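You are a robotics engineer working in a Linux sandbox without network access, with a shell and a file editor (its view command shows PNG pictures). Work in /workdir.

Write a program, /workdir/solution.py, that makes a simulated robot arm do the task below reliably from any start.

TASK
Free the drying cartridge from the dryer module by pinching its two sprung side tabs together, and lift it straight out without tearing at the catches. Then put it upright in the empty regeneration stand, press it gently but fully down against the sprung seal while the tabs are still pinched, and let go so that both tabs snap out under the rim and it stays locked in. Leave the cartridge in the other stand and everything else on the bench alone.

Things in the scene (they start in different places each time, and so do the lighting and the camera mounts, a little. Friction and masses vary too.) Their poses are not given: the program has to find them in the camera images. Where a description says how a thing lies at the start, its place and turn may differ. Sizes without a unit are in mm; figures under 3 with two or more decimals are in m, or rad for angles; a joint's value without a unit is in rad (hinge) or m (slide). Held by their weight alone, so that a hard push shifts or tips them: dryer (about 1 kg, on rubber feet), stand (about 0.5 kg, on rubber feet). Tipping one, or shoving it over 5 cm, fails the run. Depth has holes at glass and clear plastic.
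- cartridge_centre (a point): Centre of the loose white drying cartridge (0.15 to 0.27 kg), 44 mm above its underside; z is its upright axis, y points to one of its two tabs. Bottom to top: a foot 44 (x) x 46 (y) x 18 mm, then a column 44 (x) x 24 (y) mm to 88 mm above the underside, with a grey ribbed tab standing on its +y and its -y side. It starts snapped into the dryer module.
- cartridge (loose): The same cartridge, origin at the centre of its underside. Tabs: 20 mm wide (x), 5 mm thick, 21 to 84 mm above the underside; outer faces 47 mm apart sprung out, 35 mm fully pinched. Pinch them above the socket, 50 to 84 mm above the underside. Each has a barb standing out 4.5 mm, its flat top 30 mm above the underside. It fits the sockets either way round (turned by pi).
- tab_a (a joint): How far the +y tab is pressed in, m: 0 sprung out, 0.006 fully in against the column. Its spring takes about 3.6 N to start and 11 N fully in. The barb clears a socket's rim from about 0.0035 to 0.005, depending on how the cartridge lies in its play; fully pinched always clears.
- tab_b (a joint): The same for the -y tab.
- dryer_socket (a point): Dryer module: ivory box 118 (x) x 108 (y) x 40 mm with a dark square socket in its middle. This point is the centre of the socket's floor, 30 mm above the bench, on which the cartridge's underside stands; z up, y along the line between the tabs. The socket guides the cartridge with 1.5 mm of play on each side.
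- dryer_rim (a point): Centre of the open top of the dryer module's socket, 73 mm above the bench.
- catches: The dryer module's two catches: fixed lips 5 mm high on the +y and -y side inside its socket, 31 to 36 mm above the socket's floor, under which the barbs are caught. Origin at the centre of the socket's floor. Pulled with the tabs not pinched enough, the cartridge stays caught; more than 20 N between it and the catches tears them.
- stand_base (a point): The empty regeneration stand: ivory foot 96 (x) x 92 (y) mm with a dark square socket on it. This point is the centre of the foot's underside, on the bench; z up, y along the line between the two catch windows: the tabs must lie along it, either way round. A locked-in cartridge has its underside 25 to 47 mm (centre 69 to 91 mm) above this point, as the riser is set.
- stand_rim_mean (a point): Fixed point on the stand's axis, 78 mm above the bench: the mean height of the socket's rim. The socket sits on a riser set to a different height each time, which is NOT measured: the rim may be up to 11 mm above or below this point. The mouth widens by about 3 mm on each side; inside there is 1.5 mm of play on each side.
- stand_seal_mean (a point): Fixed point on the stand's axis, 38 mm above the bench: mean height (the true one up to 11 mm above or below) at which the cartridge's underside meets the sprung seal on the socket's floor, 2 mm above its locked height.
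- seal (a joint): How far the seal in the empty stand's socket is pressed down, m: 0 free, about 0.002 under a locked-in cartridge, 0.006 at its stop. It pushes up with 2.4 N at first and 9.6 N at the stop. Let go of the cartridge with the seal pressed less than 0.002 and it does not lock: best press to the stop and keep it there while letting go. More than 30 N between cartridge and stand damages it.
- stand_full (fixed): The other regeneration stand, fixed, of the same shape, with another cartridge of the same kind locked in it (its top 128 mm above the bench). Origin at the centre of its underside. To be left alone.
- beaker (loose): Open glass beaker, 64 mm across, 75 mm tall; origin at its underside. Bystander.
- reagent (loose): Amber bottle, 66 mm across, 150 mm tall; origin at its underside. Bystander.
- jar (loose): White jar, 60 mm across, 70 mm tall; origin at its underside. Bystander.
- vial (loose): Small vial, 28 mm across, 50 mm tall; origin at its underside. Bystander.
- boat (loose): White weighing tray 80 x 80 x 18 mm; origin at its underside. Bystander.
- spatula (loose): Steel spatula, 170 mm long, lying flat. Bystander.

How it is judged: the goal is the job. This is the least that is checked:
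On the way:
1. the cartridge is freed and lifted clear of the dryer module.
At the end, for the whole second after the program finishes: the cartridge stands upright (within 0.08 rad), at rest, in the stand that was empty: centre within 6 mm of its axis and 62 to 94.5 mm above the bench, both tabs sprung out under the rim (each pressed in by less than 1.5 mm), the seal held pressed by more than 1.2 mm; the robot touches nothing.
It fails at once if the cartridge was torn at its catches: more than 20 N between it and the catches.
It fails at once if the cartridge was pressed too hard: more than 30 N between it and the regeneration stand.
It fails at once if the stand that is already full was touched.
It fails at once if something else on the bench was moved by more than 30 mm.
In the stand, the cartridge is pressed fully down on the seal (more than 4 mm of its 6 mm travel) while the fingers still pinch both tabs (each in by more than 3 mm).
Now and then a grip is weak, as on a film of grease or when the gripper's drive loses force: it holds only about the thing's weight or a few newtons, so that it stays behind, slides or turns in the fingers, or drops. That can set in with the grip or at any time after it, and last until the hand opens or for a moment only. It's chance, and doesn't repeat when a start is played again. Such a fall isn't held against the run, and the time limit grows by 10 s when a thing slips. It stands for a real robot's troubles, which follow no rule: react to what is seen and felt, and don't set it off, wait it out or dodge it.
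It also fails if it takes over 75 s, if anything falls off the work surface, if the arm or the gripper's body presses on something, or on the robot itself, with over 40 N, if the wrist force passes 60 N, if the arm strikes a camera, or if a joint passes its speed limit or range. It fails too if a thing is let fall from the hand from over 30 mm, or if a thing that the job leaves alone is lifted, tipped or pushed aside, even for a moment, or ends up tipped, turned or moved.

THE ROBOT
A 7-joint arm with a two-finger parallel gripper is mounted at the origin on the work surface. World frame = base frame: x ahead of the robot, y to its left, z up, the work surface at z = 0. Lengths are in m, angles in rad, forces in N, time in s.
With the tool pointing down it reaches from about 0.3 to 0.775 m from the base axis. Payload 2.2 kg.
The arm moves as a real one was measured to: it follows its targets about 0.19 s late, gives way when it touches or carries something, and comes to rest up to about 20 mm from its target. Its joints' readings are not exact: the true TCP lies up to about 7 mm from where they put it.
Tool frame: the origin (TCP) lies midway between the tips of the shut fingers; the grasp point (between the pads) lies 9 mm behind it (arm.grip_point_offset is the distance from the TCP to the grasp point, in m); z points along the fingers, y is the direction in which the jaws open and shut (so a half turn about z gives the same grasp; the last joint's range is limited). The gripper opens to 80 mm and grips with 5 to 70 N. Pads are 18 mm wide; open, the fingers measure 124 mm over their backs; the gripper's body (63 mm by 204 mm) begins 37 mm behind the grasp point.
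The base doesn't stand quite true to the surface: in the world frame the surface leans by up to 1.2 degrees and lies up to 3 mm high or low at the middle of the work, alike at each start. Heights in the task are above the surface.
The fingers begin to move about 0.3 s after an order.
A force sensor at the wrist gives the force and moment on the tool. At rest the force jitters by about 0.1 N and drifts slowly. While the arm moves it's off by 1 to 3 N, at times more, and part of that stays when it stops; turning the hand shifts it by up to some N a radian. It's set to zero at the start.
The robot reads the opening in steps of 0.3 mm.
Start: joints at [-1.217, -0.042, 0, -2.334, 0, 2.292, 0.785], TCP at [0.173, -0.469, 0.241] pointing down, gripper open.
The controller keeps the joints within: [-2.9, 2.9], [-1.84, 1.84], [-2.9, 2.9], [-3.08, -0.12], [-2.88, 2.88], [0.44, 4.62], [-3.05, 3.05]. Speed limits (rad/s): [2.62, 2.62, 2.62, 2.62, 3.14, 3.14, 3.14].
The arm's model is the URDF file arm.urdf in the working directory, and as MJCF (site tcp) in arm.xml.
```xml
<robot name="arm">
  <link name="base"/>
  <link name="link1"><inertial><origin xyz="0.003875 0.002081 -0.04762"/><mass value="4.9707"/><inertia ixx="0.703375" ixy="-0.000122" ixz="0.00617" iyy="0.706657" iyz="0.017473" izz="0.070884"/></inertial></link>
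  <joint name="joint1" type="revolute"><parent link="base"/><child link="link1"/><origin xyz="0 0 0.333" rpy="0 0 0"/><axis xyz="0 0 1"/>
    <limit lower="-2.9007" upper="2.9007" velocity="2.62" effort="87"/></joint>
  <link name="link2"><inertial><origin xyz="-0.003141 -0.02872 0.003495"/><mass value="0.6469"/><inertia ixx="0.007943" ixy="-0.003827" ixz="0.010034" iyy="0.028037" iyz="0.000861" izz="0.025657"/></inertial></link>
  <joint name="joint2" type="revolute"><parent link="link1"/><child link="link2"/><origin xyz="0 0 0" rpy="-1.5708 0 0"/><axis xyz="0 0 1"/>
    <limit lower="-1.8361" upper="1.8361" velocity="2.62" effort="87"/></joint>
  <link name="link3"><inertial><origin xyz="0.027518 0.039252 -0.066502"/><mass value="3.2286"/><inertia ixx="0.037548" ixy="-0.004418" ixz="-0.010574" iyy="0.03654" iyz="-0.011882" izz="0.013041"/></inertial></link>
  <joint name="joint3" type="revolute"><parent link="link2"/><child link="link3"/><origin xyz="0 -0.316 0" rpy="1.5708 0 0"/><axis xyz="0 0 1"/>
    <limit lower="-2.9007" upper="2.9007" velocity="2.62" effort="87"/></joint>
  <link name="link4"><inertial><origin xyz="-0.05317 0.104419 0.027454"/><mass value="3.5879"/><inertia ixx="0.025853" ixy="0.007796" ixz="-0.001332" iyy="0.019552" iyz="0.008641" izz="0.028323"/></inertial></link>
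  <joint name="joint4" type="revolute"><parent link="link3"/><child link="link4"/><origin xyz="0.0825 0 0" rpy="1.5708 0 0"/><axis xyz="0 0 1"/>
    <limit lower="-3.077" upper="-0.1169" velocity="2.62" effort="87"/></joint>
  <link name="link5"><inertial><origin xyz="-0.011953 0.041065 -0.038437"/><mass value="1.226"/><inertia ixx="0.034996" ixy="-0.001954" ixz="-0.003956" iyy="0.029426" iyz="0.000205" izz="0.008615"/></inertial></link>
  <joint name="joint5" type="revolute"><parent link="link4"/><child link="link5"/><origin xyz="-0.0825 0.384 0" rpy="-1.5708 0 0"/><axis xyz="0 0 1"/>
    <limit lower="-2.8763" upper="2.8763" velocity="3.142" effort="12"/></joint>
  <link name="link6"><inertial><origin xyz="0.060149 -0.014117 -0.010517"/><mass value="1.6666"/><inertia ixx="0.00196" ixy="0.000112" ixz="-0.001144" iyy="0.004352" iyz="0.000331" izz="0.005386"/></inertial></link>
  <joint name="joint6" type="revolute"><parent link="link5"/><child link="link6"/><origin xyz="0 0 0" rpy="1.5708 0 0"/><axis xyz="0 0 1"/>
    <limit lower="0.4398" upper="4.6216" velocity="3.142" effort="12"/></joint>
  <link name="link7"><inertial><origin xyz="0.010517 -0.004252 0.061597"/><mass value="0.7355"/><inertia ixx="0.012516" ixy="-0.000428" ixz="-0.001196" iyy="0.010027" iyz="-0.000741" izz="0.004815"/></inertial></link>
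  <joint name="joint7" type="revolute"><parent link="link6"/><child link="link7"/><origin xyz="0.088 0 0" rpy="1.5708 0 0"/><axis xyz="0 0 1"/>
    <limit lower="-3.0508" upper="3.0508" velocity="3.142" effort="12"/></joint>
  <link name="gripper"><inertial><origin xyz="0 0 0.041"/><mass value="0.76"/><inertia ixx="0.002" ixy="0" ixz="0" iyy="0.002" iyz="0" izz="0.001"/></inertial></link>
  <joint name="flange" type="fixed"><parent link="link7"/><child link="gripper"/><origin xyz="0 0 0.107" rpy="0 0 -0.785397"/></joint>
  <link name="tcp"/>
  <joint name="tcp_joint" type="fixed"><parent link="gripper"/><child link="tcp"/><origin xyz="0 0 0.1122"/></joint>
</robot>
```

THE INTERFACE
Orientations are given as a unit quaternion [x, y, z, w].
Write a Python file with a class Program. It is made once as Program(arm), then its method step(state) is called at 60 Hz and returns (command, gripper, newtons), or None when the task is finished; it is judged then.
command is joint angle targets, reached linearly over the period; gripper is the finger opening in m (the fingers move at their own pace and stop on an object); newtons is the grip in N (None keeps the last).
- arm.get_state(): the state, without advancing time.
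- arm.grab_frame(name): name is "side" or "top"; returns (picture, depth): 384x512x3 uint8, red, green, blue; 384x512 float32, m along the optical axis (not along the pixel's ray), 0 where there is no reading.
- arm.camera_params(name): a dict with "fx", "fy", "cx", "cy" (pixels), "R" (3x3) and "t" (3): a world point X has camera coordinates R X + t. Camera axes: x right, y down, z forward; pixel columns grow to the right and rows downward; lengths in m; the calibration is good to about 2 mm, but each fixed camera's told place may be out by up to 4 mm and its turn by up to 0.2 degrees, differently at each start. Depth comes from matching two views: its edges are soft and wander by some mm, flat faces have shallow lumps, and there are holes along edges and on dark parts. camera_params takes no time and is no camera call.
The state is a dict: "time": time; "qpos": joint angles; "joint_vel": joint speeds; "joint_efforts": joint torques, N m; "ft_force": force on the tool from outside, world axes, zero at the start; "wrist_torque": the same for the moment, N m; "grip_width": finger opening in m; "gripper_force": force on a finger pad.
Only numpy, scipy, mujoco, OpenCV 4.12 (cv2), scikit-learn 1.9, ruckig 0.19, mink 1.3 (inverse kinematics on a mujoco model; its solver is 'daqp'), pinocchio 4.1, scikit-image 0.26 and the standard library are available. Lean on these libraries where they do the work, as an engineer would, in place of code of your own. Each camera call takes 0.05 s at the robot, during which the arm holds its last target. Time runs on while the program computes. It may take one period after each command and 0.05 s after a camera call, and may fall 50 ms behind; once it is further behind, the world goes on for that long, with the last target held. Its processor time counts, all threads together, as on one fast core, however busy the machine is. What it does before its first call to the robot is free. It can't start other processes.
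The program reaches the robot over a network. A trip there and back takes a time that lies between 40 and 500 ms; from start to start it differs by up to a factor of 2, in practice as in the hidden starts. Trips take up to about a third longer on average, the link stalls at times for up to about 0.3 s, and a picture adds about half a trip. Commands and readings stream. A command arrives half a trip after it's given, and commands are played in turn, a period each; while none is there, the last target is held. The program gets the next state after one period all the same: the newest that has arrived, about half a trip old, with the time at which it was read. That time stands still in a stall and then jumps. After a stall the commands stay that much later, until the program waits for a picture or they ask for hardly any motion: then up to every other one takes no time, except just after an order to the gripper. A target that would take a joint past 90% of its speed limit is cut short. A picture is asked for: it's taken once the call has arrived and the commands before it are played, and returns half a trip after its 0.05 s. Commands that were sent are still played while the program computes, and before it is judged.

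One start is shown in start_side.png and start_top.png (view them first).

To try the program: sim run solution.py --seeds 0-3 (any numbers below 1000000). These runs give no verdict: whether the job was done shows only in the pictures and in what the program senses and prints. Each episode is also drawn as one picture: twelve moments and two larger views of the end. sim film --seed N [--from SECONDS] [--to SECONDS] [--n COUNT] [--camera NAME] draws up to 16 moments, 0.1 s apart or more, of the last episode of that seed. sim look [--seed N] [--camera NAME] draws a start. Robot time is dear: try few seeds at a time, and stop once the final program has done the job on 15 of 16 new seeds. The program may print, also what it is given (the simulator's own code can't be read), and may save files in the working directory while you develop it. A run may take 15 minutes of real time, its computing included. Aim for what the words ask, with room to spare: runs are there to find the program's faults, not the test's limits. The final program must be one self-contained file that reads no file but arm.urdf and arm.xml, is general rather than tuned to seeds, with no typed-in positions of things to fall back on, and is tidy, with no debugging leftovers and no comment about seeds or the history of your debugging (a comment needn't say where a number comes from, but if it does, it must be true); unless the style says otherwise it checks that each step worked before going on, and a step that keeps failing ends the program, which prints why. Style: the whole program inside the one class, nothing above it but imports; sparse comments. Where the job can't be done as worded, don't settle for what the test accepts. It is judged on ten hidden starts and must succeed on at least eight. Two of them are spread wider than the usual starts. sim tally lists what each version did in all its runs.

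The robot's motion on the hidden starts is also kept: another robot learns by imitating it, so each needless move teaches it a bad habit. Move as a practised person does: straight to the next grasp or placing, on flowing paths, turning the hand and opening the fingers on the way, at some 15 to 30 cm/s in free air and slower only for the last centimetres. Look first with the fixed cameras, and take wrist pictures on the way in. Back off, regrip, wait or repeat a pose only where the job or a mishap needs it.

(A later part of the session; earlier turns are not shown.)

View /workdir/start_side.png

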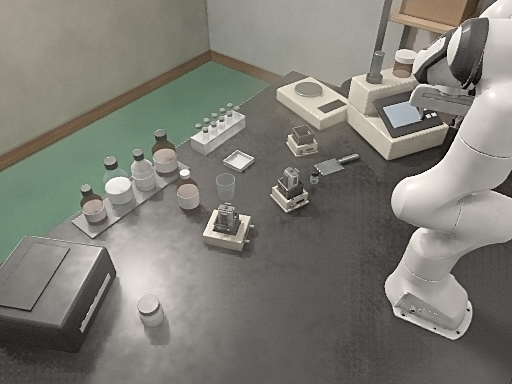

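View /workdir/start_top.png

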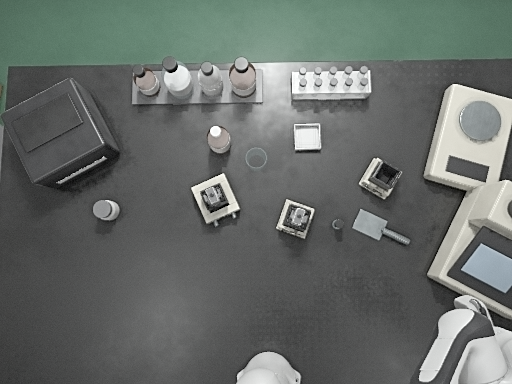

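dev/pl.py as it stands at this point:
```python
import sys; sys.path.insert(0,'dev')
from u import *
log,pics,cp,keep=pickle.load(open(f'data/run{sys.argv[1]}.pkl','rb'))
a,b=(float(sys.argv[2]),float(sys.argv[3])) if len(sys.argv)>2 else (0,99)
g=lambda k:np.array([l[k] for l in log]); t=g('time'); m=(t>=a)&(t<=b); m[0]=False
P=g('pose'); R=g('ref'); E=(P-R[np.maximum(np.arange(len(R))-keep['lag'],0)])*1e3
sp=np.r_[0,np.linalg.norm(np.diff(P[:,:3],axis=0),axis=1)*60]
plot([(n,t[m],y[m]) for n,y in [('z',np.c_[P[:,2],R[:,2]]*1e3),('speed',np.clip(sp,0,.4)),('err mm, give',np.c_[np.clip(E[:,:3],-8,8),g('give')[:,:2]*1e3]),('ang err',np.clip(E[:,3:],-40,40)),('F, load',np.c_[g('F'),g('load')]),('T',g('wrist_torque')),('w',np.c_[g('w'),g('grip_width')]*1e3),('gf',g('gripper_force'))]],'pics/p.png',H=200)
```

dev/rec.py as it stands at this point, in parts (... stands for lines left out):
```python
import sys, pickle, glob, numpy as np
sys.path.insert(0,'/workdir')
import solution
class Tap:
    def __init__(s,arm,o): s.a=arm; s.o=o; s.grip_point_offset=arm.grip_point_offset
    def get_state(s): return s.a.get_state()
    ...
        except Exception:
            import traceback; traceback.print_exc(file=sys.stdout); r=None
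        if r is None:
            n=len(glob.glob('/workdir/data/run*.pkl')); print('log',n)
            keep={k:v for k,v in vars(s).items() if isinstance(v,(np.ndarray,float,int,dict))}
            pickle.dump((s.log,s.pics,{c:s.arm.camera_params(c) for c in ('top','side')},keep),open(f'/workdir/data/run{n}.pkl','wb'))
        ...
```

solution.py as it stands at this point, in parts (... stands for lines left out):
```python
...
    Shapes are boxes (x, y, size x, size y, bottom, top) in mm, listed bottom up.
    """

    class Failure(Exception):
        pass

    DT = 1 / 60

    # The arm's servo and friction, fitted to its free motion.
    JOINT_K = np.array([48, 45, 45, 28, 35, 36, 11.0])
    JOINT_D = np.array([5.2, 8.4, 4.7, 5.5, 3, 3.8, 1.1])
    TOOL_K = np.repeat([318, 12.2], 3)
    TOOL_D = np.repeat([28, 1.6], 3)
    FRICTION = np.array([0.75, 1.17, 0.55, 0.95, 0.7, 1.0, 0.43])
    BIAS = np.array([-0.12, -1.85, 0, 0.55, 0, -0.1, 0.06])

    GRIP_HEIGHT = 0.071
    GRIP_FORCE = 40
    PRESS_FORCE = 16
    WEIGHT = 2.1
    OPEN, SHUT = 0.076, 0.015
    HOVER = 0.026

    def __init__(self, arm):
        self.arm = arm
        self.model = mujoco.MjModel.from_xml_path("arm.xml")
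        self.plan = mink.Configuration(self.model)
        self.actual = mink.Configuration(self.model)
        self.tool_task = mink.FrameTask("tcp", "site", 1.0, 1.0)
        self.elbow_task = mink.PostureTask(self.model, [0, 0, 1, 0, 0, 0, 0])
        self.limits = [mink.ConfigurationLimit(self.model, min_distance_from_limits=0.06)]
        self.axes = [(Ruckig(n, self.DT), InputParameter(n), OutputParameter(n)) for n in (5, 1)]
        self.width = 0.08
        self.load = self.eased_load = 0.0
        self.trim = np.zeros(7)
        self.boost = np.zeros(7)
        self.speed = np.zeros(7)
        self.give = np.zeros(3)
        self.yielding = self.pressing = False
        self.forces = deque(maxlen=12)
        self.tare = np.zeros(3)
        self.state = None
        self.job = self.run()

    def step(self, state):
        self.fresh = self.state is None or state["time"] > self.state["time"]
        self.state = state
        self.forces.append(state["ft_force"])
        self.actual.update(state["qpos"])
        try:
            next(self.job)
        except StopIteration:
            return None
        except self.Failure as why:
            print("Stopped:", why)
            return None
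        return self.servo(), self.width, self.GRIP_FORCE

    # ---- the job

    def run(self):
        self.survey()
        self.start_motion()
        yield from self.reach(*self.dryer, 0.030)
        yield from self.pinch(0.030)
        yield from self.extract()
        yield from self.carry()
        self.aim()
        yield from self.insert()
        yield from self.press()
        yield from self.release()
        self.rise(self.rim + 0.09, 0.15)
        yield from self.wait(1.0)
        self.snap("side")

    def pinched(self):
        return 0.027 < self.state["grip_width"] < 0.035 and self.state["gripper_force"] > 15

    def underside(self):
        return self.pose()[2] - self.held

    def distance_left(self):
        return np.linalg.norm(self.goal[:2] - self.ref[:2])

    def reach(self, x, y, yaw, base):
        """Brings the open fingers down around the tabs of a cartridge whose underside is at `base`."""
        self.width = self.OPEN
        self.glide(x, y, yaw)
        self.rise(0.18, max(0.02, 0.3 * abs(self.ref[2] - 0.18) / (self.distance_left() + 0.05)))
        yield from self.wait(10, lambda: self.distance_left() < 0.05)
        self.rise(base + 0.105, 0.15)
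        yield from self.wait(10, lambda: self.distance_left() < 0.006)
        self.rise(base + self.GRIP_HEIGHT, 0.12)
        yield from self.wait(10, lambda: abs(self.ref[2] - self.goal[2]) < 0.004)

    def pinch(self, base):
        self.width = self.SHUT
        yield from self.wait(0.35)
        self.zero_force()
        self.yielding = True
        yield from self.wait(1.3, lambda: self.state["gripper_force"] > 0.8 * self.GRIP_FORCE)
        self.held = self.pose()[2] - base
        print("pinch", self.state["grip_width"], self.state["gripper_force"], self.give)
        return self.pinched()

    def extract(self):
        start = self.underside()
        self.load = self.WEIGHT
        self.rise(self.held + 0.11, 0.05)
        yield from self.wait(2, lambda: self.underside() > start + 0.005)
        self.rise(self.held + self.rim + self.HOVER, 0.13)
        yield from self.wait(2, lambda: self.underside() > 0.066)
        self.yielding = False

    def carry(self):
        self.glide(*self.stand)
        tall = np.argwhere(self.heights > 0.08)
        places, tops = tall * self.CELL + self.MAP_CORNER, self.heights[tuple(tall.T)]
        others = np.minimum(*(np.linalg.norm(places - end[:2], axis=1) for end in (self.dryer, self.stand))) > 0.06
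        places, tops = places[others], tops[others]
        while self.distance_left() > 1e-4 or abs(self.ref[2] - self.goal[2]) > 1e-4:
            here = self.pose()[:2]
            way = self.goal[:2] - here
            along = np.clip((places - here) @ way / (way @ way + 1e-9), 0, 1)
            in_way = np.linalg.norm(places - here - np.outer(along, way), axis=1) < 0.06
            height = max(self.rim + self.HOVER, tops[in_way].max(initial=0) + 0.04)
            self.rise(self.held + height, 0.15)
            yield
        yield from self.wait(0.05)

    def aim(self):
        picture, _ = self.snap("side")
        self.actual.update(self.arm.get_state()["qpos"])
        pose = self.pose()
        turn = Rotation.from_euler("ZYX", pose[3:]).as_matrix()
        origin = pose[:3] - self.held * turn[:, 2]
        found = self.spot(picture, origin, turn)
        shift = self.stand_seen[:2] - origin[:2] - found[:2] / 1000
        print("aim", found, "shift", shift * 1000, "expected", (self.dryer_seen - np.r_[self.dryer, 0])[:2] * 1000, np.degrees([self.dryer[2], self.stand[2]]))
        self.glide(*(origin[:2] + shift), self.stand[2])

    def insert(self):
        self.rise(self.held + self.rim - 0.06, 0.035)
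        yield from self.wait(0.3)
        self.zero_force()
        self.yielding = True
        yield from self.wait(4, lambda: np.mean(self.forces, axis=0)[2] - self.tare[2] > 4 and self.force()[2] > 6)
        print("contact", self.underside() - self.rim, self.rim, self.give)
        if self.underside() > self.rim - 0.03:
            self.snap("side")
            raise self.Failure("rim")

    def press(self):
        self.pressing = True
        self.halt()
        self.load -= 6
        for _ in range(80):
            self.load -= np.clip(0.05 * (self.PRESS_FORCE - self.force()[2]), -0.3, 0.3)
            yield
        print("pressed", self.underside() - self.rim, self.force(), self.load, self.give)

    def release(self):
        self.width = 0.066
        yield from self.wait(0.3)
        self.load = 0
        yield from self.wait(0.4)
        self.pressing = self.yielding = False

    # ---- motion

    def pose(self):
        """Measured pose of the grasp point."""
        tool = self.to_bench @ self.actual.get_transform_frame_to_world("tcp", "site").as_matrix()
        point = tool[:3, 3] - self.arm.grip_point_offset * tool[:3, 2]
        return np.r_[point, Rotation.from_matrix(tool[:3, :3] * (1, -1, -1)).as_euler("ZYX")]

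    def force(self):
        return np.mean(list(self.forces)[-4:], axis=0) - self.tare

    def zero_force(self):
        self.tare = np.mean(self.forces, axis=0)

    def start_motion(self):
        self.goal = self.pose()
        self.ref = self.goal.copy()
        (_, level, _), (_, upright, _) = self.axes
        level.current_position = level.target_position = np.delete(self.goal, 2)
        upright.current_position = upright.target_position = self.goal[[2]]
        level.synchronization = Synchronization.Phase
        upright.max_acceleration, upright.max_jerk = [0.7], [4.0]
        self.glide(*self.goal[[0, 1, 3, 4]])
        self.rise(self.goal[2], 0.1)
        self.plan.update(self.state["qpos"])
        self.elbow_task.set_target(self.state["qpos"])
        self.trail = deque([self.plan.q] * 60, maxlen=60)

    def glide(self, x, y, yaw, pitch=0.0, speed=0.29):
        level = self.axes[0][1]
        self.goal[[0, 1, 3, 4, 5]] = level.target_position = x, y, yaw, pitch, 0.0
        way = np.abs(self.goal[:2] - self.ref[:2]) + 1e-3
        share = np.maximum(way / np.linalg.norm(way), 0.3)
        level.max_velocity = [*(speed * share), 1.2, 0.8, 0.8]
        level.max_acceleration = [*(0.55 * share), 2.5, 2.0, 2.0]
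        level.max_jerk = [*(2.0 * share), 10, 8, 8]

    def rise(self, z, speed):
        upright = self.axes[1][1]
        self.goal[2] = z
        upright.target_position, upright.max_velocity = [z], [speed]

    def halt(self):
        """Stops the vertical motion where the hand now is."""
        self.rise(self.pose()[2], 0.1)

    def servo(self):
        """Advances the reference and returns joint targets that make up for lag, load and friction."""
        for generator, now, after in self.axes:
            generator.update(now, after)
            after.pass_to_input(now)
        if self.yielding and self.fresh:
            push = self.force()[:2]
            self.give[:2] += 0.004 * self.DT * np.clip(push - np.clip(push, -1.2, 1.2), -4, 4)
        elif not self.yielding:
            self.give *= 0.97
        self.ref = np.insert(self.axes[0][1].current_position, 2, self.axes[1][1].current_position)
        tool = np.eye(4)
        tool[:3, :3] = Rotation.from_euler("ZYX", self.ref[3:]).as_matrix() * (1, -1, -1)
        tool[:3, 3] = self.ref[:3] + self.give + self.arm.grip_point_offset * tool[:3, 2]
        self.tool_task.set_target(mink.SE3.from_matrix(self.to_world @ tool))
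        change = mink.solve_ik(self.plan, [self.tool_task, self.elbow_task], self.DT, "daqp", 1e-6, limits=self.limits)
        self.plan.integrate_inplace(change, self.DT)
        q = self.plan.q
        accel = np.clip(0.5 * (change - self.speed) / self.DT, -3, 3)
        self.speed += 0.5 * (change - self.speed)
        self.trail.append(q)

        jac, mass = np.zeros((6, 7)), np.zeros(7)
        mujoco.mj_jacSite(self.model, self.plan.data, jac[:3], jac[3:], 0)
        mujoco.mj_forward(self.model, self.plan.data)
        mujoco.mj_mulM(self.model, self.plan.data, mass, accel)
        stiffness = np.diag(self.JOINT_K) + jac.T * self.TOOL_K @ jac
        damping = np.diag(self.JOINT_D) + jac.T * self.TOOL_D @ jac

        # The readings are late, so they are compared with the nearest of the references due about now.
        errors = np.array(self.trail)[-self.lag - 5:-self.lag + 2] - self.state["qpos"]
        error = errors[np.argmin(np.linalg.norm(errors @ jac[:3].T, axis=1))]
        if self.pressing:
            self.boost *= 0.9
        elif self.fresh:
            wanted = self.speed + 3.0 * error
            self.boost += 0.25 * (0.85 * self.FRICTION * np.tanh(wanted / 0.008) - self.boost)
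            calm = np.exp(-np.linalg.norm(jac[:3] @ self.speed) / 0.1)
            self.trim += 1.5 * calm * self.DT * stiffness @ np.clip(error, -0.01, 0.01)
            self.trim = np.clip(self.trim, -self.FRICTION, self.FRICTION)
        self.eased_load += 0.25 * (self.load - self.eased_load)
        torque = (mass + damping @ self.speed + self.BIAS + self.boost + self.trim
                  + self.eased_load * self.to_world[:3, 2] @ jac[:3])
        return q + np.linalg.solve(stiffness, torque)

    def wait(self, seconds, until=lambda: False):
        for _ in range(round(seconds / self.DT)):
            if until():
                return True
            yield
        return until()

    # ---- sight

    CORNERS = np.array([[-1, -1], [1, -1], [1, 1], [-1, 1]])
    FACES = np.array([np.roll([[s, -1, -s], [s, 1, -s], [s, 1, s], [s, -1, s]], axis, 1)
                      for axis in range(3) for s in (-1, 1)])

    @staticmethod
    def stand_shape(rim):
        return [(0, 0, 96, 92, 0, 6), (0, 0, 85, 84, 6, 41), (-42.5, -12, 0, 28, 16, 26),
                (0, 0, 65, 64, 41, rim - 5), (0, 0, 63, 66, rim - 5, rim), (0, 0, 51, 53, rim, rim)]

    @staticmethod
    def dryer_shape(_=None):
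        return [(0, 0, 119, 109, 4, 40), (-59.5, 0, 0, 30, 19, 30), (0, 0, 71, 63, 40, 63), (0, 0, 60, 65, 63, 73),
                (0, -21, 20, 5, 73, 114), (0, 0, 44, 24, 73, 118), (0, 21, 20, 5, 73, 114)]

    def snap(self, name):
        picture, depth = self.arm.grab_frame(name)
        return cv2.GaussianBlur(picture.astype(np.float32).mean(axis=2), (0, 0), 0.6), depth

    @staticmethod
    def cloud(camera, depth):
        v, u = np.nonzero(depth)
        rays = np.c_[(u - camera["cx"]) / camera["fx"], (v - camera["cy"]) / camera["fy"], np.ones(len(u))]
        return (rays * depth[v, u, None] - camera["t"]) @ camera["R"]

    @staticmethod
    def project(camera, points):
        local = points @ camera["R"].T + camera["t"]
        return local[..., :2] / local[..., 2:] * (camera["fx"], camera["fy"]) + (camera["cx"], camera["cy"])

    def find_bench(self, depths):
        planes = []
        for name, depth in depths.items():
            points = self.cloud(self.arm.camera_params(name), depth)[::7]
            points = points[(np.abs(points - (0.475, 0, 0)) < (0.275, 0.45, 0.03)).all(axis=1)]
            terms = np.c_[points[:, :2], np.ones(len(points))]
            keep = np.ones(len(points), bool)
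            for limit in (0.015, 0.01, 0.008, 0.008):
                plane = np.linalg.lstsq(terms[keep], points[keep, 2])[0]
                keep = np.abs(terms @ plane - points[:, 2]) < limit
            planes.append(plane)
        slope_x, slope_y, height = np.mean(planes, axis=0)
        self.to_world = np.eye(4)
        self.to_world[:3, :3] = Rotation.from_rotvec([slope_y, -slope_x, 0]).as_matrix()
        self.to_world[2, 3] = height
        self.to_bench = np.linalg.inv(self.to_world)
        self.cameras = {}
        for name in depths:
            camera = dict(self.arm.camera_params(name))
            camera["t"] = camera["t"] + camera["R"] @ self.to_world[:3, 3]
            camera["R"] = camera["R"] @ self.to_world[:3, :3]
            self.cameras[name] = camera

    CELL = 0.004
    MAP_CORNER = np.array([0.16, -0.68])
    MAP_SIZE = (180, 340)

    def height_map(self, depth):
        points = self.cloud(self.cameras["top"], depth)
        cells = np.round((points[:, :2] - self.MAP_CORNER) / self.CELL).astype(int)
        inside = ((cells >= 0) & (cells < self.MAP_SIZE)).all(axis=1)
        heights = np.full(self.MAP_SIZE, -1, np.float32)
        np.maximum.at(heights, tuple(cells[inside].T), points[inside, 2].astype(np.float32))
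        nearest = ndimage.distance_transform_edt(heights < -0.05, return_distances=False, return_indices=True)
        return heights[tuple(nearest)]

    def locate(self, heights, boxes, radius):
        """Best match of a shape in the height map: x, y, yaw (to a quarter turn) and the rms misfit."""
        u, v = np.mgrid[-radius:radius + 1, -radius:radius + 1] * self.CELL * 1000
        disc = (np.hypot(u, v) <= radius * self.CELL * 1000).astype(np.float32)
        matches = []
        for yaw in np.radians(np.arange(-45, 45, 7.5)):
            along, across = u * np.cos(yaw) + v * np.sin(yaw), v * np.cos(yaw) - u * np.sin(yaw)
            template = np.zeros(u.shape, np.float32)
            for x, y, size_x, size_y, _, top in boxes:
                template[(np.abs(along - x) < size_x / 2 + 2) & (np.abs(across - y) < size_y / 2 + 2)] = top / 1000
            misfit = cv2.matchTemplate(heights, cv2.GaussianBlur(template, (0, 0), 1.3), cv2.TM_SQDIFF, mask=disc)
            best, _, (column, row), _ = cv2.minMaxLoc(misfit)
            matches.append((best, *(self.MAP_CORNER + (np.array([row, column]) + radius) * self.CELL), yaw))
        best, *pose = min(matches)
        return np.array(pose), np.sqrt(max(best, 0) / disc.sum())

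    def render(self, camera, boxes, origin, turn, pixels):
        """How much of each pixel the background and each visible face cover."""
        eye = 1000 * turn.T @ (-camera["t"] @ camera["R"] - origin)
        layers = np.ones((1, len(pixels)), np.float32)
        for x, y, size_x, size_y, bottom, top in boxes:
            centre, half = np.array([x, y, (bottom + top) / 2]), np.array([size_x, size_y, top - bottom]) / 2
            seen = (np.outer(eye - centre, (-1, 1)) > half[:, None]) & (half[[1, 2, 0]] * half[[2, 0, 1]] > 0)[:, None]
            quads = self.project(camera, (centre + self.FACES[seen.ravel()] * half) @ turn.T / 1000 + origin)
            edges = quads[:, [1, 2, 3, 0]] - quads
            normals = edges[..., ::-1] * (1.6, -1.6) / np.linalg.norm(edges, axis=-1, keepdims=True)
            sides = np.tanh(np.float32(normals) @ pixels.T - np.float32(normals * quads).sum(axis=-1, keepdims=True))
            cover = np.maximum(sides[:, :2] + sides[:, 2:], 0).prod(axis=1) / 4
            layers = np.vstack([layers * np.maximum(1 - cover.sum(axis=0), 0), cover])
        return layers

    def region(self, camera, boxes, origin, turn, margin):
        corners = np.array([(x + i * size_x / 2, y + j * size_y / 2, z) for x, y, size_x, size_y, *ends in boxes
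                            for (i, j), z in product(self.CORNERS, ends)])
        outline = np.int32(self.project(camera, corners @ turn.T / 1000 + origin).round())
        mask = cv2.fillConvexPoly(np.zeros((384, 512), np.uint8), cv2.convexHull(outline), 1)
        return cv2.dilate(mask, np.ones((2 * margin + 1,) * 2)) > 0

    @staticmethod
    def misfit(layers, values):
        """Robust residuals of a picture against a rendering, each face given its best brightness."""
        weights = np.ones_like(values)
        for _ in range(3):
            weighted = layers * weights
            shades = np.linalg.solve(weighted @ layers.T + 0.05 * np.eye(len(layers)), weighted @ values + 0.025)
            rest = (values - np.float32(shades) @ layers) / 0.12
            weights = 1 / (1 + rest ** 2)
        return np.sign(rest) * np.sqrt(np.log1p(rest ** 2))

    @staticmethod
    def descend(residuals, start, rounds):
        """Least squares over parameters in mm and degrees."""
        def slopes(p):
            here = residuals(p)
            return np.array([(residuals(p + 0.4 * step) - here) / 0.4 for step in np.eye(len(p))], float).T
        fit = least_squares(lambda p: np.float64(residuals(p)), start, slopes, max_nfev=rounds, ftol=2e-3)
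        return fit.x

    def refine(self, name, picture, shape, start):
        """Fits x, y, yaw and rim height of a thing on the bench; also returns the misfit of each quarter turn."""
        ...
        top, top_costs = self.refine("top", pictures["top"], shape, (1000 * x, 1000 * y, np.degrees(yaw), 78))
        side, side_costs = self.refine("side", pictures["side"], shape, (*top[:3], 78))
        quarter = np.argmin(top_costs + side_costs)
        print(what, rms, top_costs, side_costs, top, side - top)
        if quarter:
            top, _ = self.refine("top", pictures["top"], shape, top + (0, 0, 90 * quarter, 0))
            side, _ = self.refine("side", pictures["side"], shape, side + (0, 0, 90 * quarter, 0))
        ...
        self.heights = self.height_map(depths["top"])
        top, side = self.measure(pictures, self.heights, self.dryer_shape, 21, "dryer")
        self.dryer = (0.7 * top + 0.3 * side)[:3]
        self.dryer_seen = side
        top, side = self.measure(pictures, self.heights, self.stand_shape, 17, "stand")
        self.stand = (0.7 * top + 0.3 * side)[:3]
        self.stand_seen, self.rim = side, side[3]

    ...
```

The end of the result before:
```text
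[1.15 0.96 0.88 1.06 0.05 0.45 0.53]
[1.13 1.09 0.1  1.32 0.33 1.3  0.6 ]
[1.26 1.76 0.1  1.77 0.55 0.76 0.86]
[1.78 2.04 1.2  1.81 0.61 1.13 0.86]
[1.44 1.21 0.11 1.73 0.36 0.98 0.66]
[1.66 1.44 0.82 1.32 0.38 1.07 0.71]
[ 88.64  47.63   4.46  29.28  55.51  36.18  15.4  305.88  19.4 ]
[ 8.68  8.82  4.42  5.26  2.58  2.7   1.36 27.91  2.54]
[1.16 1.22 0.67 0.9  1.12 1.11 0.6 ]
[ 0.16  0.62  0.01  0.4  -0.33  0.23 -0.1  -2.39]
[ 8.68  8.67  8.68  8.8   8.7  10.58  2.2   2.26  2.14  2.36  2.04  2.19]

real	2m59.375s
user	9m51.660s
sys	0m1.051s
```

```bash
cd /workdir; python - <<'E'
s=open('solution.py').read()
a=s.index("    class Failure("); b=s.index("    # ---- sight")
s=s[:a]+'''    class Failure(Exception):
        """The job can't go on."""

    class Mishap(Exception):
        """The cartridge has to be let go, found and gripped again."""

    DT = 1 / 60

    # The arm's servo and friction, estimated from its free motion.
    JOINT_K = np.array([50, 45, 45, 28, 38, 36, 11.0])
    JOINT_D = np.array([5.4, 8.4, 4.7, 5.4, 3, 3.4, 1.1])
    TOOL_K = np.repeat([315, 13.0], 3)
    TOOL_D = np.repeat([28, 1.7], 3)
    FRICTION = np.array([0.88, 1.17, 0.6, 0.93, 0.8, 1.0, 0.44])
    BIAS = np.array([-0.12, -0.6, 0, -0.4, 0.1, -0.2, 0.06])
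    SAG = 2.4

    OPEN, SHUT = 0.076, 0.010
    GRIP_FORCE = 40
    GRIP_HEIGHT = 0.071
    WEIGHT = 2.1
    PRESS_FORCE = 16
    HOVER = 0.026
    DRYER_FLOOR, DRYER_RIM = 0.030, 0.073
    SEAL_DEPTH, STOP_DEPTH = 0.040, 0.046

    def __init__(self, arm):
        self.arm = arm
        self.model = mujoco.MjModel.from_xml_path("arm.xml")
        self.plan = mink.Configuration(self.model)
        self.actual = mink.Configuration(self.model)
        self.tool_task = mink.FrameTask("tcp", "site", 1.0, 1.0)
        self.elbow_task = mink.PostureTask(self.model, [0, 0, 1, 0, 0, 0, 0])
        self.limits = [mink.ConfigurationLimit(self.model, min_distance_from_limits=0.06)]
        self.level, self.upright = InputParameter(5), InputParameter(1)
        self.level.synchronization = Synchronization.Phase
        self.upright.max_acceleration, self.upright.max_jerk = [0.7], [4.0]
        self.generators = [(Ruckig(n, self.DT), now, OutputParameter(n))
                           for n, now in ((5, self.level), (1, self.upright))]
        self.width = self.OPEN
        self.load = self.eased_load = 0.0
        self.effort = np.zeros(7)
        self.yielding = self.passive = False
        self.forces = deque(maxlen=10)
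        self.tare = np.zeros(3)
        self.state = None
        self.job = self.run()

    def step(self, state):
        self.fresh = self.state is None or state["time"] > self.state["time"]
        self.sense(state)
        try:
            next(self.job)
        except StopIteration:
            return None
        except self.Failure as why:
            print("Stopped:", why)
            return None
        return self.servo(), self.width, self.GRIP_FORCE

    # ---- the job

    def run(self):
        self.survey()
        self.home = self.pose()
        self.elbow_task.set_target(self.state["qpos"])
        self.anchor()
        where, place, base = "dryer", self.dryer, self.DRYER_FLOOR
        for _ in range(5):
            try:
                yield from self.reach(place, base)
                yield from self.pinch(base)
                if where != "stand":
                    yield from self.extract()
                    yield from self.carry(place)
                    yield from self.enter()
                yield from self.press()
                yield from self.release()
                self.rise(self.rim + 0.085, 0.15)
                yield from self.arrive()
                yield from self.wait(0.2)
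                print("The cartridge is locked in the stand.")
                return
            except self.Mishap as mishap:
                print(f"{self.state['time']:.1f} s: {mishap}")
                trouble = mishap
                yield from self.let_go()
                where, place, base = yield from self.find_cartridge()
        raise self.Failure(f"five tries failed; the last time, {trouble}")

    def pinched(self):
        return 0.027 < self.state["grip_width"] < 0.036 and self.state["gripper_force"] > 11

    def check_held(self):
        if self.state["grip_width"] < 0.017:
            raise self.Mishap("the cartridge left the fingers")

    def underside(self):
        return self.pose()[2] - self.held

    def blocked(self):
        return self.force()[2] > 6 and self.force(10)[2] > 4.5

    def reach(self, place, base):
        """Brings the open fingers down around the tabs of an upright cartridge whose underside is at `base`."""
        self.glide(*place)
        self.rise(0.18, max(0.02, 0.3 * abs(self.ref[2] - 0.18) / (self.distance_left() + 0.05)))
        yield from self.wait(10, lambda: self.distance_left() < 0.05)
        self.rise(max(base, self.DRYER_FLOOR) + 0.105, 0.15)
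        yield from self.wait(10, lambda: self.distance_left() < 0.006 and abs(self.ref[3] - self.goal[3]) < 0.03)
        self.zero_force()
        self.rise(base + self.GRIP_HEIGHT, 0.11)
        yield from self.wait(10, lambda: self.ref[2] < self.goal[2] + 0.008 or self.blocked())
        if self.blocked():
            raise self.Mishap("the fingers met something on the way down")

    def close(self):
        """Shuts the fingers, letting the arm be drawn to the middle of what they meet."""
        self.width = self.SHUT
        yield from self.wait(1.5, lambda: self.state["grip_width"] < 0.062)
        self.zero_force()
        self.passive = self.yielding = True
        firm = yield from self.wait(0.9, lambda: self.state["gripper_force"] > 0.9 * self.GRIP_FORCE)
        self.anchor()
        self.passive = False
        return firm

    def pinch(self, base):
        for _ in range(3):
            firm = yield from self.close()
            self.check_held()
            if firm and self.pinched():
                self.held = self.pose()[2] - base
                return
            print(f"{self.state['time']:.1f} s: the tabs are not pinched in")
            yield from self.open()
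        raise self.Mishap("the tabs would not pinch in")

    def open(self):
        self.width = self.OPEN
        if not (yield from self.wait(2, lambda: self.state["grip_width"] > 0.066)):
            raise self.Failure("the fingers do not open")

    def extract(self):
        start = self.underside()
        self.load = self.WEIGHT
        self.rise(self.held + self.rim + self.HOVER, 0.05)
        for _ in range(240):
            if self.underside() > start + 0.005:
                self.rise(self.goal[2], 0.13)
            if not self.pinched() or self.force()[2] < -9:
                break
            if self.underside() > self.DRYER_RIM - 0.007:
                self.yielding = False
                return
            yield
        self.anchor()
        self.rise(self.held + start, 0.05)
        yield from self.wait(2, lambda: self.underside() < start + 0.002 or self.force()[2] > 3
                             or self.state["grip_width"] < 0.017)
        raise self.Mishap("the cartridge did not come out")

    def carry(self, start):
        """Crosses to just above the stand, rising over anything tall in the way."""
        self.glide(*self.stand[:2], self.nearest_turn(self.stand))
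        tall = np.argwhere(self.heights > 0.06)
        places, tops = tall * self.CELL + self.MAP_CORNER, self.heights[tuple(tall.T)]
        others = np.minimum(*(np.linalg.norm(places - end[:2], axis=1) for end in (start, self.stand))) > 0.065
        places, tops = places[others], tops[others]
        while True:
            self.check_held()
            here = self.pose()[:2]
            way = self.goal[:2] - here
            along = np.clip((places - here) @ way / (way @ way + 1e-9), 0, 1)
            in_way = np.linalg.norm(places - here - np.outer(along, way), axis=1) < 0.06
            self.rise(self.held + max(self.rim + self.HOVER, tops[in_way].max(initial=0) + 0.04), 0.15)
            if self.arrived():
                return
            yield

    def enter(self):
        """Lines the foot up with the socket by sight and lowers it in; backs off and aims anew if it meets the rim."""
        for lead in (0, 0, 0.0035, -0.0035):
            self.aim(lead)
            self.rise(self.held + self.rim + 0.005, 0.04)
            yield from self.wait(0.3)
            self.zero_force()
            yield from self.wait(1.0, lambda: self.blocked() or self.distance_left() < 1e-3
                                 and np.linalg.norm(self.pose()[:2] - self.goal[:2]) < 0.0015)
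            self.yielding = True
            self.rise(self.held + self.rim - 0.03, 0.035)
            yield from self.wait(3, lambda: self.blocked() or self.underside() < self.rim - 0.013)
            self.check_held()
            if self.underside() < self.rim - 0.013:
                return
            print(f"{self.state['time']:.1f} s: the cartridge met the rim")
            self.held += max(self.underside() - self.rim + 0.002, 0)
            self.yielding = False
            self.anchor()
            self.rise(self.held + self.rim + 0.012, 0.08)
            yield from self.arrive()
        raise self.Failure("the cartridge does not go into the stand")

    def press(self):
        """Lowers the cartridge onto the seal and presses it to the stop."""
        stop = self.rim - self.STOP_DEPTH

        def slipped():
            return not self.pinched() or self.underside() < stop - 0.009

        self.rise(self.held + stop - 0.025, 0.035)
        yield from self.wait(3, lambda: self.blocked() or slipped())
        self.anchor(keep_effort=True)
        self.passive = True
        self.load = self.WEIGHT - self.PRESS_FORCE
        depths = deque(maxlen=10)
        for tick in range(180):
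            if slipped():
                raise self.Mishap("the grip slipped in the stand")
            if self.fresh:
                if tick > 20:
                    self.load = max(self.load - 0.04 * (self.PRESS_FORCE - self.force()[2]), -21)
                depths.append(self.underside())
                if self.force(10)[2] > self.PRESS_FORCE - 2.5 and len(depths) == 10 and np.ptp(depths) < 3e-4:
                    if self.underside() < stop + 0.009:
                        return
                    break
            yield
        raise self.Mishap("the cartridge did not go down to the seal's stop")

    def release(self):
        """Opens the fingers under load, and feels whether the tabs follow them all the way out."""
        self.width = 0.066
        springs = []
        for tick in range(120):
            if tick == 18:
                self.load, self.yielding = 0.0, False
            width = self.state["grip_width"]
            if 0.041 < width < 0.046:
                springs.append(self.state["gripper_force"] / np.interp(width, (0.035, 0.047), (11, 3.6)))
            if width > 0.056:
                break
            yield
        else:
            raise self.Failure("the fingers do not open")
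        self.anchor()
        self.passive = False
        print("springs", np.round(springs, 2))
        if springs and np.median(springs) < 0.7:
            raise self.Mishap("the tabs did not snap out")

    def let_go(self):
        self.anchor()
        self.passive = self.yielding = False
        yield from self.open()
        self.load = 0.0
        self.rise(0.22, 0.15)
        yield from self.arrive()

    def find_cartridge(self):
        """Where the cartridge is: "dryer", "stand" or "bench", its x, y and yaw, and the height of its underside."""
        _, depth = self.snap("side")
        for where, place, seen, floor in (("stand", self.stand, self.stand_seen, self.rim - 0.043),
                                          ("dryer", self.dryer, self.dryer_seen, self.DRYER_FLOOR)):
            base = self.top_height(depth, seen) - self.top_offset
            print(where, base, floor)
            if floor - 0.012 < base < floor + 0.035:
                return where, (*place[:2], self.nearest_turn(place)), floor if base < floor + 0.008 else base
        self.glide(*self.home[[0, 1, 3]])
        self.rise(self.home[2], 0.1)
        yield from self.arrive()
        self.snap("top"), self.snap("side")
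        raise self.Failure("lost")

    # ---- motion

    def sense(self, state):
        self.state = state
        self.forces.append(state["ft_force"])
        self.actual.update(state["qpos"])

    def pose(self):
        """Measured pose of the grasp point."""
        tool = self.to_bench @ self.actual.get_transform_frame_to_world("tcp", "site").as_matrix()
        point = tool[:3, 3] - self.arm.grip_point_offset * tool[:3, 2]
        return np.r_[point, Rotation.from_matrix(tool[:3, :3] * (1, -1, -1)).as_euler("ZYX")]

    def force(self, samples=4):
        return np.mean(list(self.forces)[-samples:], axis=0) - self.tare

    def zero_force(self):
        self.tare = np.mean(self.forces, axis=0)

    def nearest_turn(self, place):
        """Of the two yaws that suit a place, the one nearer the middle of the last joint's range."""
        middle = np.arctan2(place[1], place[0]) + 0.4
        return middle + (place[2] - middle + np.pi / 2) % np.pi - np.pi / 2

    def anchor(self, keep_effort=False):
        """Restarts the reference at rest where the hand is now."""
        self.ref, self.goal = self.pose(), self.pose()
        for now, position in ((self.level, np.delete(self.ref, 2)), (self.upright, self.ref[[2]])):
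            now.current_position = position
            now.current_velocity = now.current_acceleration = np.zeros(len(position))
        self.glide(*np.delete(self.ref, 2))
        self.rise(self.ref[2], 0.1)
        self.plan.update(self.state["qpos"])
        self.trail = deque([self.plan.q] * 60, maxlen=60)
        self.trim = self.effort * keep_effort
        self.boost, self.speed, self.give = np.zeros(7), np.zeros(7), np.zeros(3)

    def glide(self, x, y, yaw, pitch=0.0, roll=0.0):
        self.goal[[0, 1, 3, 4, 5]] = self.level.target_position = x, y, yaw, pitch, roll
        way = np.abs(self.goal[:2] - self.ref[:2]) + 1e-3
        share = np.maximum(way / np.linalg.norm(way), 0.3)
        self.level.max_velocity = [*(0.28 * share), 1.2, 0.8, 0.8]
        self.level.max_acceleration = [*(0.55 * share), 2.5, 2.0, 2.0]
        self.level.max_jerk = [*(2.0 * share), 10, 8, 8]

    def rise(self, z, speed):
        self.goal[2] = z
        self.upright.target_position, self.upright.max_velocity = [z], [speed]

    def distance_left(self):
        return np.linalg.norm(self.goal[:2] - self.ref[:2])

    def arrived(self):
        return np.abs(self.goal - self.ref).max() < 1e-5

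    def arrive(self):
        yield from self.wait(10, self.arrived)

    def wait(self, seconds, until=lambda: False):
        for _ in range(round(seconds / self.DT)):
            if until():
                return True
            yield
        return until()

    def servo(self):
        """Advances the reference and returns joint targets that make up for the arm's lag, load and friction."""
        for generator, now, after in self.generators:
            generator.update(now, after)
            after.pass_to_input(now)
        self.ref = np.insert(self.level.current_position, 2, self.upright.current_position)
        if not self.yielding:
            self.give *= 0.9
        elif self.fresh:
            push = self.force()[:2]
            self.give[:2] += 0.004 * self.DT * np.clip(push - np.clip(push, -1.2, 1.2), -4, 4)
            self.give = np.clip(self.give, -0.008, 0.008)
        tool = np.eye(4)
        tool[:3, :3] = Rotation.from_euler("ZYX", self.ref[3:]).as_matrix() * (1, -1, -1)
        tool[:3, 3] = self.ref[:3] + self.give + self.arm.grip_point_offset * tool[:3, 2]
        self.tool_task.set_target(mink.SE3.from_matrix(self.to_world @ tool))
        self.elbow_task.set_target(self.trail[0])
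        velocity = mink.solve_ik(self.plan, [self.tool_task, self.elbow_task], self.DT, "daqp", 1e-6, limits=self.limits)
        self.plan.integrate_inplace(velocity, self.DT)
        self.trail.append(self.plan.q)
        acceleration = np.clip(0.5 * (velocity - self.speed) / self.DT, -3, 3)
        self.speed += 0.5 * (velocity - self.speed)

        jac, inertia = np.zeros((6, 7)), np.zeros(7)
        mujoco.mj_forward(self.model, self.plan.data)
        mujoco.mj_jacSite(self.model, self.plan.data, jac[:3], jac[3:], 0)
        mujoco.mj_mulM(self.model, self.plan.data, inertia, acceleration)
        stiffness = np.diag(self.JOINT_K) + jac.T * self.TOOL_K @ jac
        damping = np.diag(self.JOINT_D) + jac.T * self.TOOL_D @ jac

        # The readings come late, so they are compared with the nearest of the references due about now.
        errors = np.array(self.trail)[-self.lag - 12:-self.lag + 2] - self.state["qpos"]
        error = errors[np.argmin(np.linalg.norm(errors @ jac[:3].T, axis=1))]
        ease = 0.12
        if self.passive:
            self.boost *= 1 - ease
            self.trim *= 1 - ease
        elif self.fresh:
            self.boost += 0.25 * (0.9 * self.FRICTION * np.tanh((self.speed + 3 * error) / 0.008) - self.boost)
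            calm = np.exp(-np.linalg.norm(jac[:3] @ self.speed) / 0.1)
            self.trim += 1.5 * calm * self.DT * stiffness @ np.clip(error, -0.01, 0.01)
            self.trim = np.clip(self.trim, -self.FRICTION, self.FRICTION)
        self.eased_load += (0.25 if self.load >= 0 else ease) * (self.load - self.eased_load)
        drive = inertia + damping @ self.speed + self.boost + self.trim
        self.effort = drive + stiffness @ (self.plan.q - self.state["qpos"])
        carried = self.BIAS + (self.SAG + self.eased_load) * self.to_world[:3, 2] @ jac[:3]
        return self.plan.q + np.linalg.solve(stiffness, drive + carried)

'''+s[b:]
s=s.replace("        self.elbow_task.set_target(self.trail[0])\n","        self.elbow_task.set_target(self.plan.q)\n").replace("""        self.elbow_task.set_target(self.state["qpos"])\n""","")
s=s.replace("""        picture, depth = self.arm.grab_frame(name)
""","""        picture, depth = self.arm.grab_frame(name)
        self.sense(self.arm.get_state())
""")
s=s.replace("""        self.dryer_seen = side
""","""        self.dryer_seen = side
        self.top_offset = self.top_height(depths["side"], side) - self.DRYER_FLOOR
""")
s=s.replace("""        print(what, rms, top_costs, side_costs, top, side - top)\n""","")
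s=s[:s.index("    def spot(")]+'''    def top_height(self, depth, place):
        """Height of what stands at a place, by the side camera's depth."""
        points = self.cloud(self.cameras["side"], depth)
        near = (np.linalg.norm(points[:, :2] - place[:2], axis=1) < 0.03) & (points[:, 2] < 0.17)
        heights = np.sort(points[near, 2])
        return heights[-15] if len(heights) > 30 else 0.0

    def spot(self, picture, origin, turn):
        """Fits the held cartridge in a side picture: its shift in x and y (m), and its turn in yaw and pitch."""
        camera = self.cameras["side"]
        eye = -camera["t"] @ camera["R"] - origin
        front, near = np.where((turn.T @ eye)[:2] > 0, 1, -1)
        boxes = [(0, 0, 44, 46, 0, 18), (0, -25 * near, 20, 16, 62, 115), (0, -15 * near, 20, 5, 21, 84),
                 (0, 0, 44, 24, 18, 88), (22 * front, 0, 0, 13, 50, 78),
                 (0, 15 * near, 20, 5, 21, 84), (0, 25 * near, 20, 16, 62, 115)]

        def placed(p):
            return origin + np.r_[p[:2], 0] / 1000, turn @ Rotation.from_euler("ZY", p[2:], degrees=True).as_matrix()

        def scorer(mask):
            pixels = np.float32(np.argwhere(mask)[:, ::-1])
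            values, backdrop = (image[mask] / np.percentile(picture[mask], 95) for image in (picture, self.backdrop))

            def residuals(p):
                layers = self.render(camera, boxes, *placed(p), pixels)
                return np.r_[self.misfit(np.vstack([layers, layers[0] * backdrop]), values), p[2], 0.5 * p[3]]
            return residuals

        # A cartridge that has slid down in the fingers looks nearer to the camera.
        toward = eye[:2] / np.linalg.norm(eye[:2])
        starts = [np.r_[a * toward + b * toward[::-1] * (1, -1), 0, 0]
                  for a, b in product(range(-14, 43, 7), range(-14, 15, 7))]
        coarse = scorer(self.region(camera, [(0, 0, 44, 46, -24, 18), (0, 0, 44, 24, 0, 35)], origin, turn, 5))
        found = self.descend(coarse, min(starts, key=lambda p: np.sum(coarse(p) ** 2)), 4)
        fine = scorer(self.region(camera, [(0, 0, 44, 46, 0, 18), (0, 0, 44, 24, 0, 55)], *placed(found), 3))
        found = self.descend(fine, found, 6)
        return found[:2] / 1000, np.radians(found[2:])

    def aim(self, lead):
        """Sets the goal that puts the held cartridge's foot over the socket, `lead` nearer the side camera."""
        picture, _ = self.snap("side")
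        self.check_held()
        pose, camera = self.pose(), self.cameras["side"]
        turn = Rotation.from_euler("ZYX", pose[3:]).as_matrix()
        origin = pose[:3] - self.held * turn[:, 2]
        shift, (_, pitch) = self.spot(picture, origin, turn)
        eye = -camera["t"] @ camera["R"] - origin
        toward = eye[:2] / np.linalg.norm(eye[:2])
        nearer = (shift - self.dryer_seen[:2] + self.dryer[:2]) @ toward
        print("aim", shift * 1000, np.degrees([_, pitch]), "dev", (shift - self.dryer_seen[:2] + self.dryer[:2]) * 1000, "nearer", nearer * 1000)
        if nearer > 0.014:
            shift -= (nearer - 0.004) * toward
            self.held += (nearer - 0.004) * eye[2] / np.linalg.norm(eye[:2])
        pitch = -pitch if abs(pitch) > 0.035 else 0.0
        swing = self.held * np.sin(pitch) * turn[:2, 0]
        self.glide(*(self.stand_seen[:2] - shift + swing + lead * toward), self.goal[3], pitch)
'''
open('solution.py','w').write(s)
r=open('dev/rec.py').read()
r=r[:r.index("    def insert")].replace("n=len(glob.glob('/workdir/data/run*.pkl')); print('log',n)","n=claim(); print('log',n)")
r=r.replace("class Tap:","""def claim():
    n=0
    while True:
        try: open(f'/workdir/data/run{n}.pkl','x').close(); return n
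        except FileExistsError: n+=1
class Tap:""")
r+='''    def release(s):
        print('pressed %.1f rim %.1f'%((s.underside()-s.rim)*1e3,s.rim*1e3),s.force().round(1),round(s.load,1),'dryer',s.dryer.round(2),'stand',s.stand.round(2),'lag',s.lag); yield from super().release()
'''
open('dev/rec.py','w').write(r)
E
sim run dev/rec.py --seeds 4-7 | grep -v drawn; python dev/pl.py 5
```

View /workdir/pics/p.png

```text
seed 4: ran (14.39 s, 0.48 s of it while the program computed)
  peaks (forces smoothed over 0.04 s; joint_speed as a share of its limit): {'wrist_N': 15.04, 'joint_speed': 0.37}
  printed:
    aim [3.3254 5.9759] [-0.2382  0.3187] dev [2.2856 4.2512] nearer 2.4501243656144718
    pressed -47.7 rim 88.9 [ 2.2  0.4 14.3] -19.9 dryer [ 0.5   0.13 -0.5 ] stand [ 0.47 -0.1  -0.01] lag 9
    springs [0.96 0.96 0.96 0.68]
    The cartridge is locked in the stand.
    log 5
seed 5: ran (15.87 s, 0.51 s of it while the program computed)
  peaks (forces smoothed over 0.04 s; joint_speed as a share of its limit): {'wrist_N': 13.16, 'joint_speed': 0.32}
  printed:
    aim [3.4989 3.6843] [0.1901 0.6199] dev [3.7883 6.0218] nearer 3.1478863125102916
    pressed -47.2 rim 78.8 [-1.3 -0.  13.7] -14.6 dryer [ 0.48  0.33 -0.25] stand [ 0.59 -0.31 -0.32] lag 9
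    springs [0.97 0.98 0.98 1.02]
    The cartridge is locked in the stand.
    log 6
seed 6: ran (16.37 s, 0.45 s of it while the program computed)
  peaks (forces smoothed over 0.04 s; joint_speed as a share of its limit): {'wrist_N': 16.07, 'joint_speed': 0.3}
  printed:
    aim [2.53   7.1226] [-1.2495  3.4144] dev [0.1318 5.743 ] nearer 4.884745910757638
    pressed -48.4 rim 72.2 [ 3.5 -0.9 14.4] -21 dryer [ 0.58  0.28 -0.15] stand [ 0.5  -0.18  0.43] lag 8
    springs [0.95 0.97 0.97 0.51]
    The cartridge is locked in the stand.
    log 7
seed 7: ran (20.87 s, 0.68 s of it while the program computed)
  peaks (forces smoothed over 0.04 s; joint_speed as a share of its limit): {'wrist_N': 15.66, 'joint_speed': 0.3}
  printed:
    aim [6.0513 3.5343] [ 0.6853 -1.1123] dev [4.6122 0.2611] nearer -2.46481545329257
    10.2 s: the cartridge met the rim
    aim [5.5704 3.9513] [ 0.0135 -1.916 ] dev [4.1313 0.6781] nearer -1.8411230636894176
    12.4 s: the cartridge met the rim
    aim [5.3199 4.333 ] [ 0.8062 -1.6572] dev [3.8809 1.0599] nearer -1.387313280126467
    14.3 s: the cartridge met the rim
    aim [6.0389 4.0039] [ 0.4282 -2.1257] dev [4.5998 0.7307] nearer -2.0695720876146178
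    pressed -49.3 rim 86.1 [-4.1  1.7 15.7] -13.9 dryer [ 0.54  0.32 -0.32] stand [ 0.51 -0.06 -0.26] lag 8
    springs [0.95 0.97 0.71]
    The cartridge is locked in the stand.
    log 8
4 run
```

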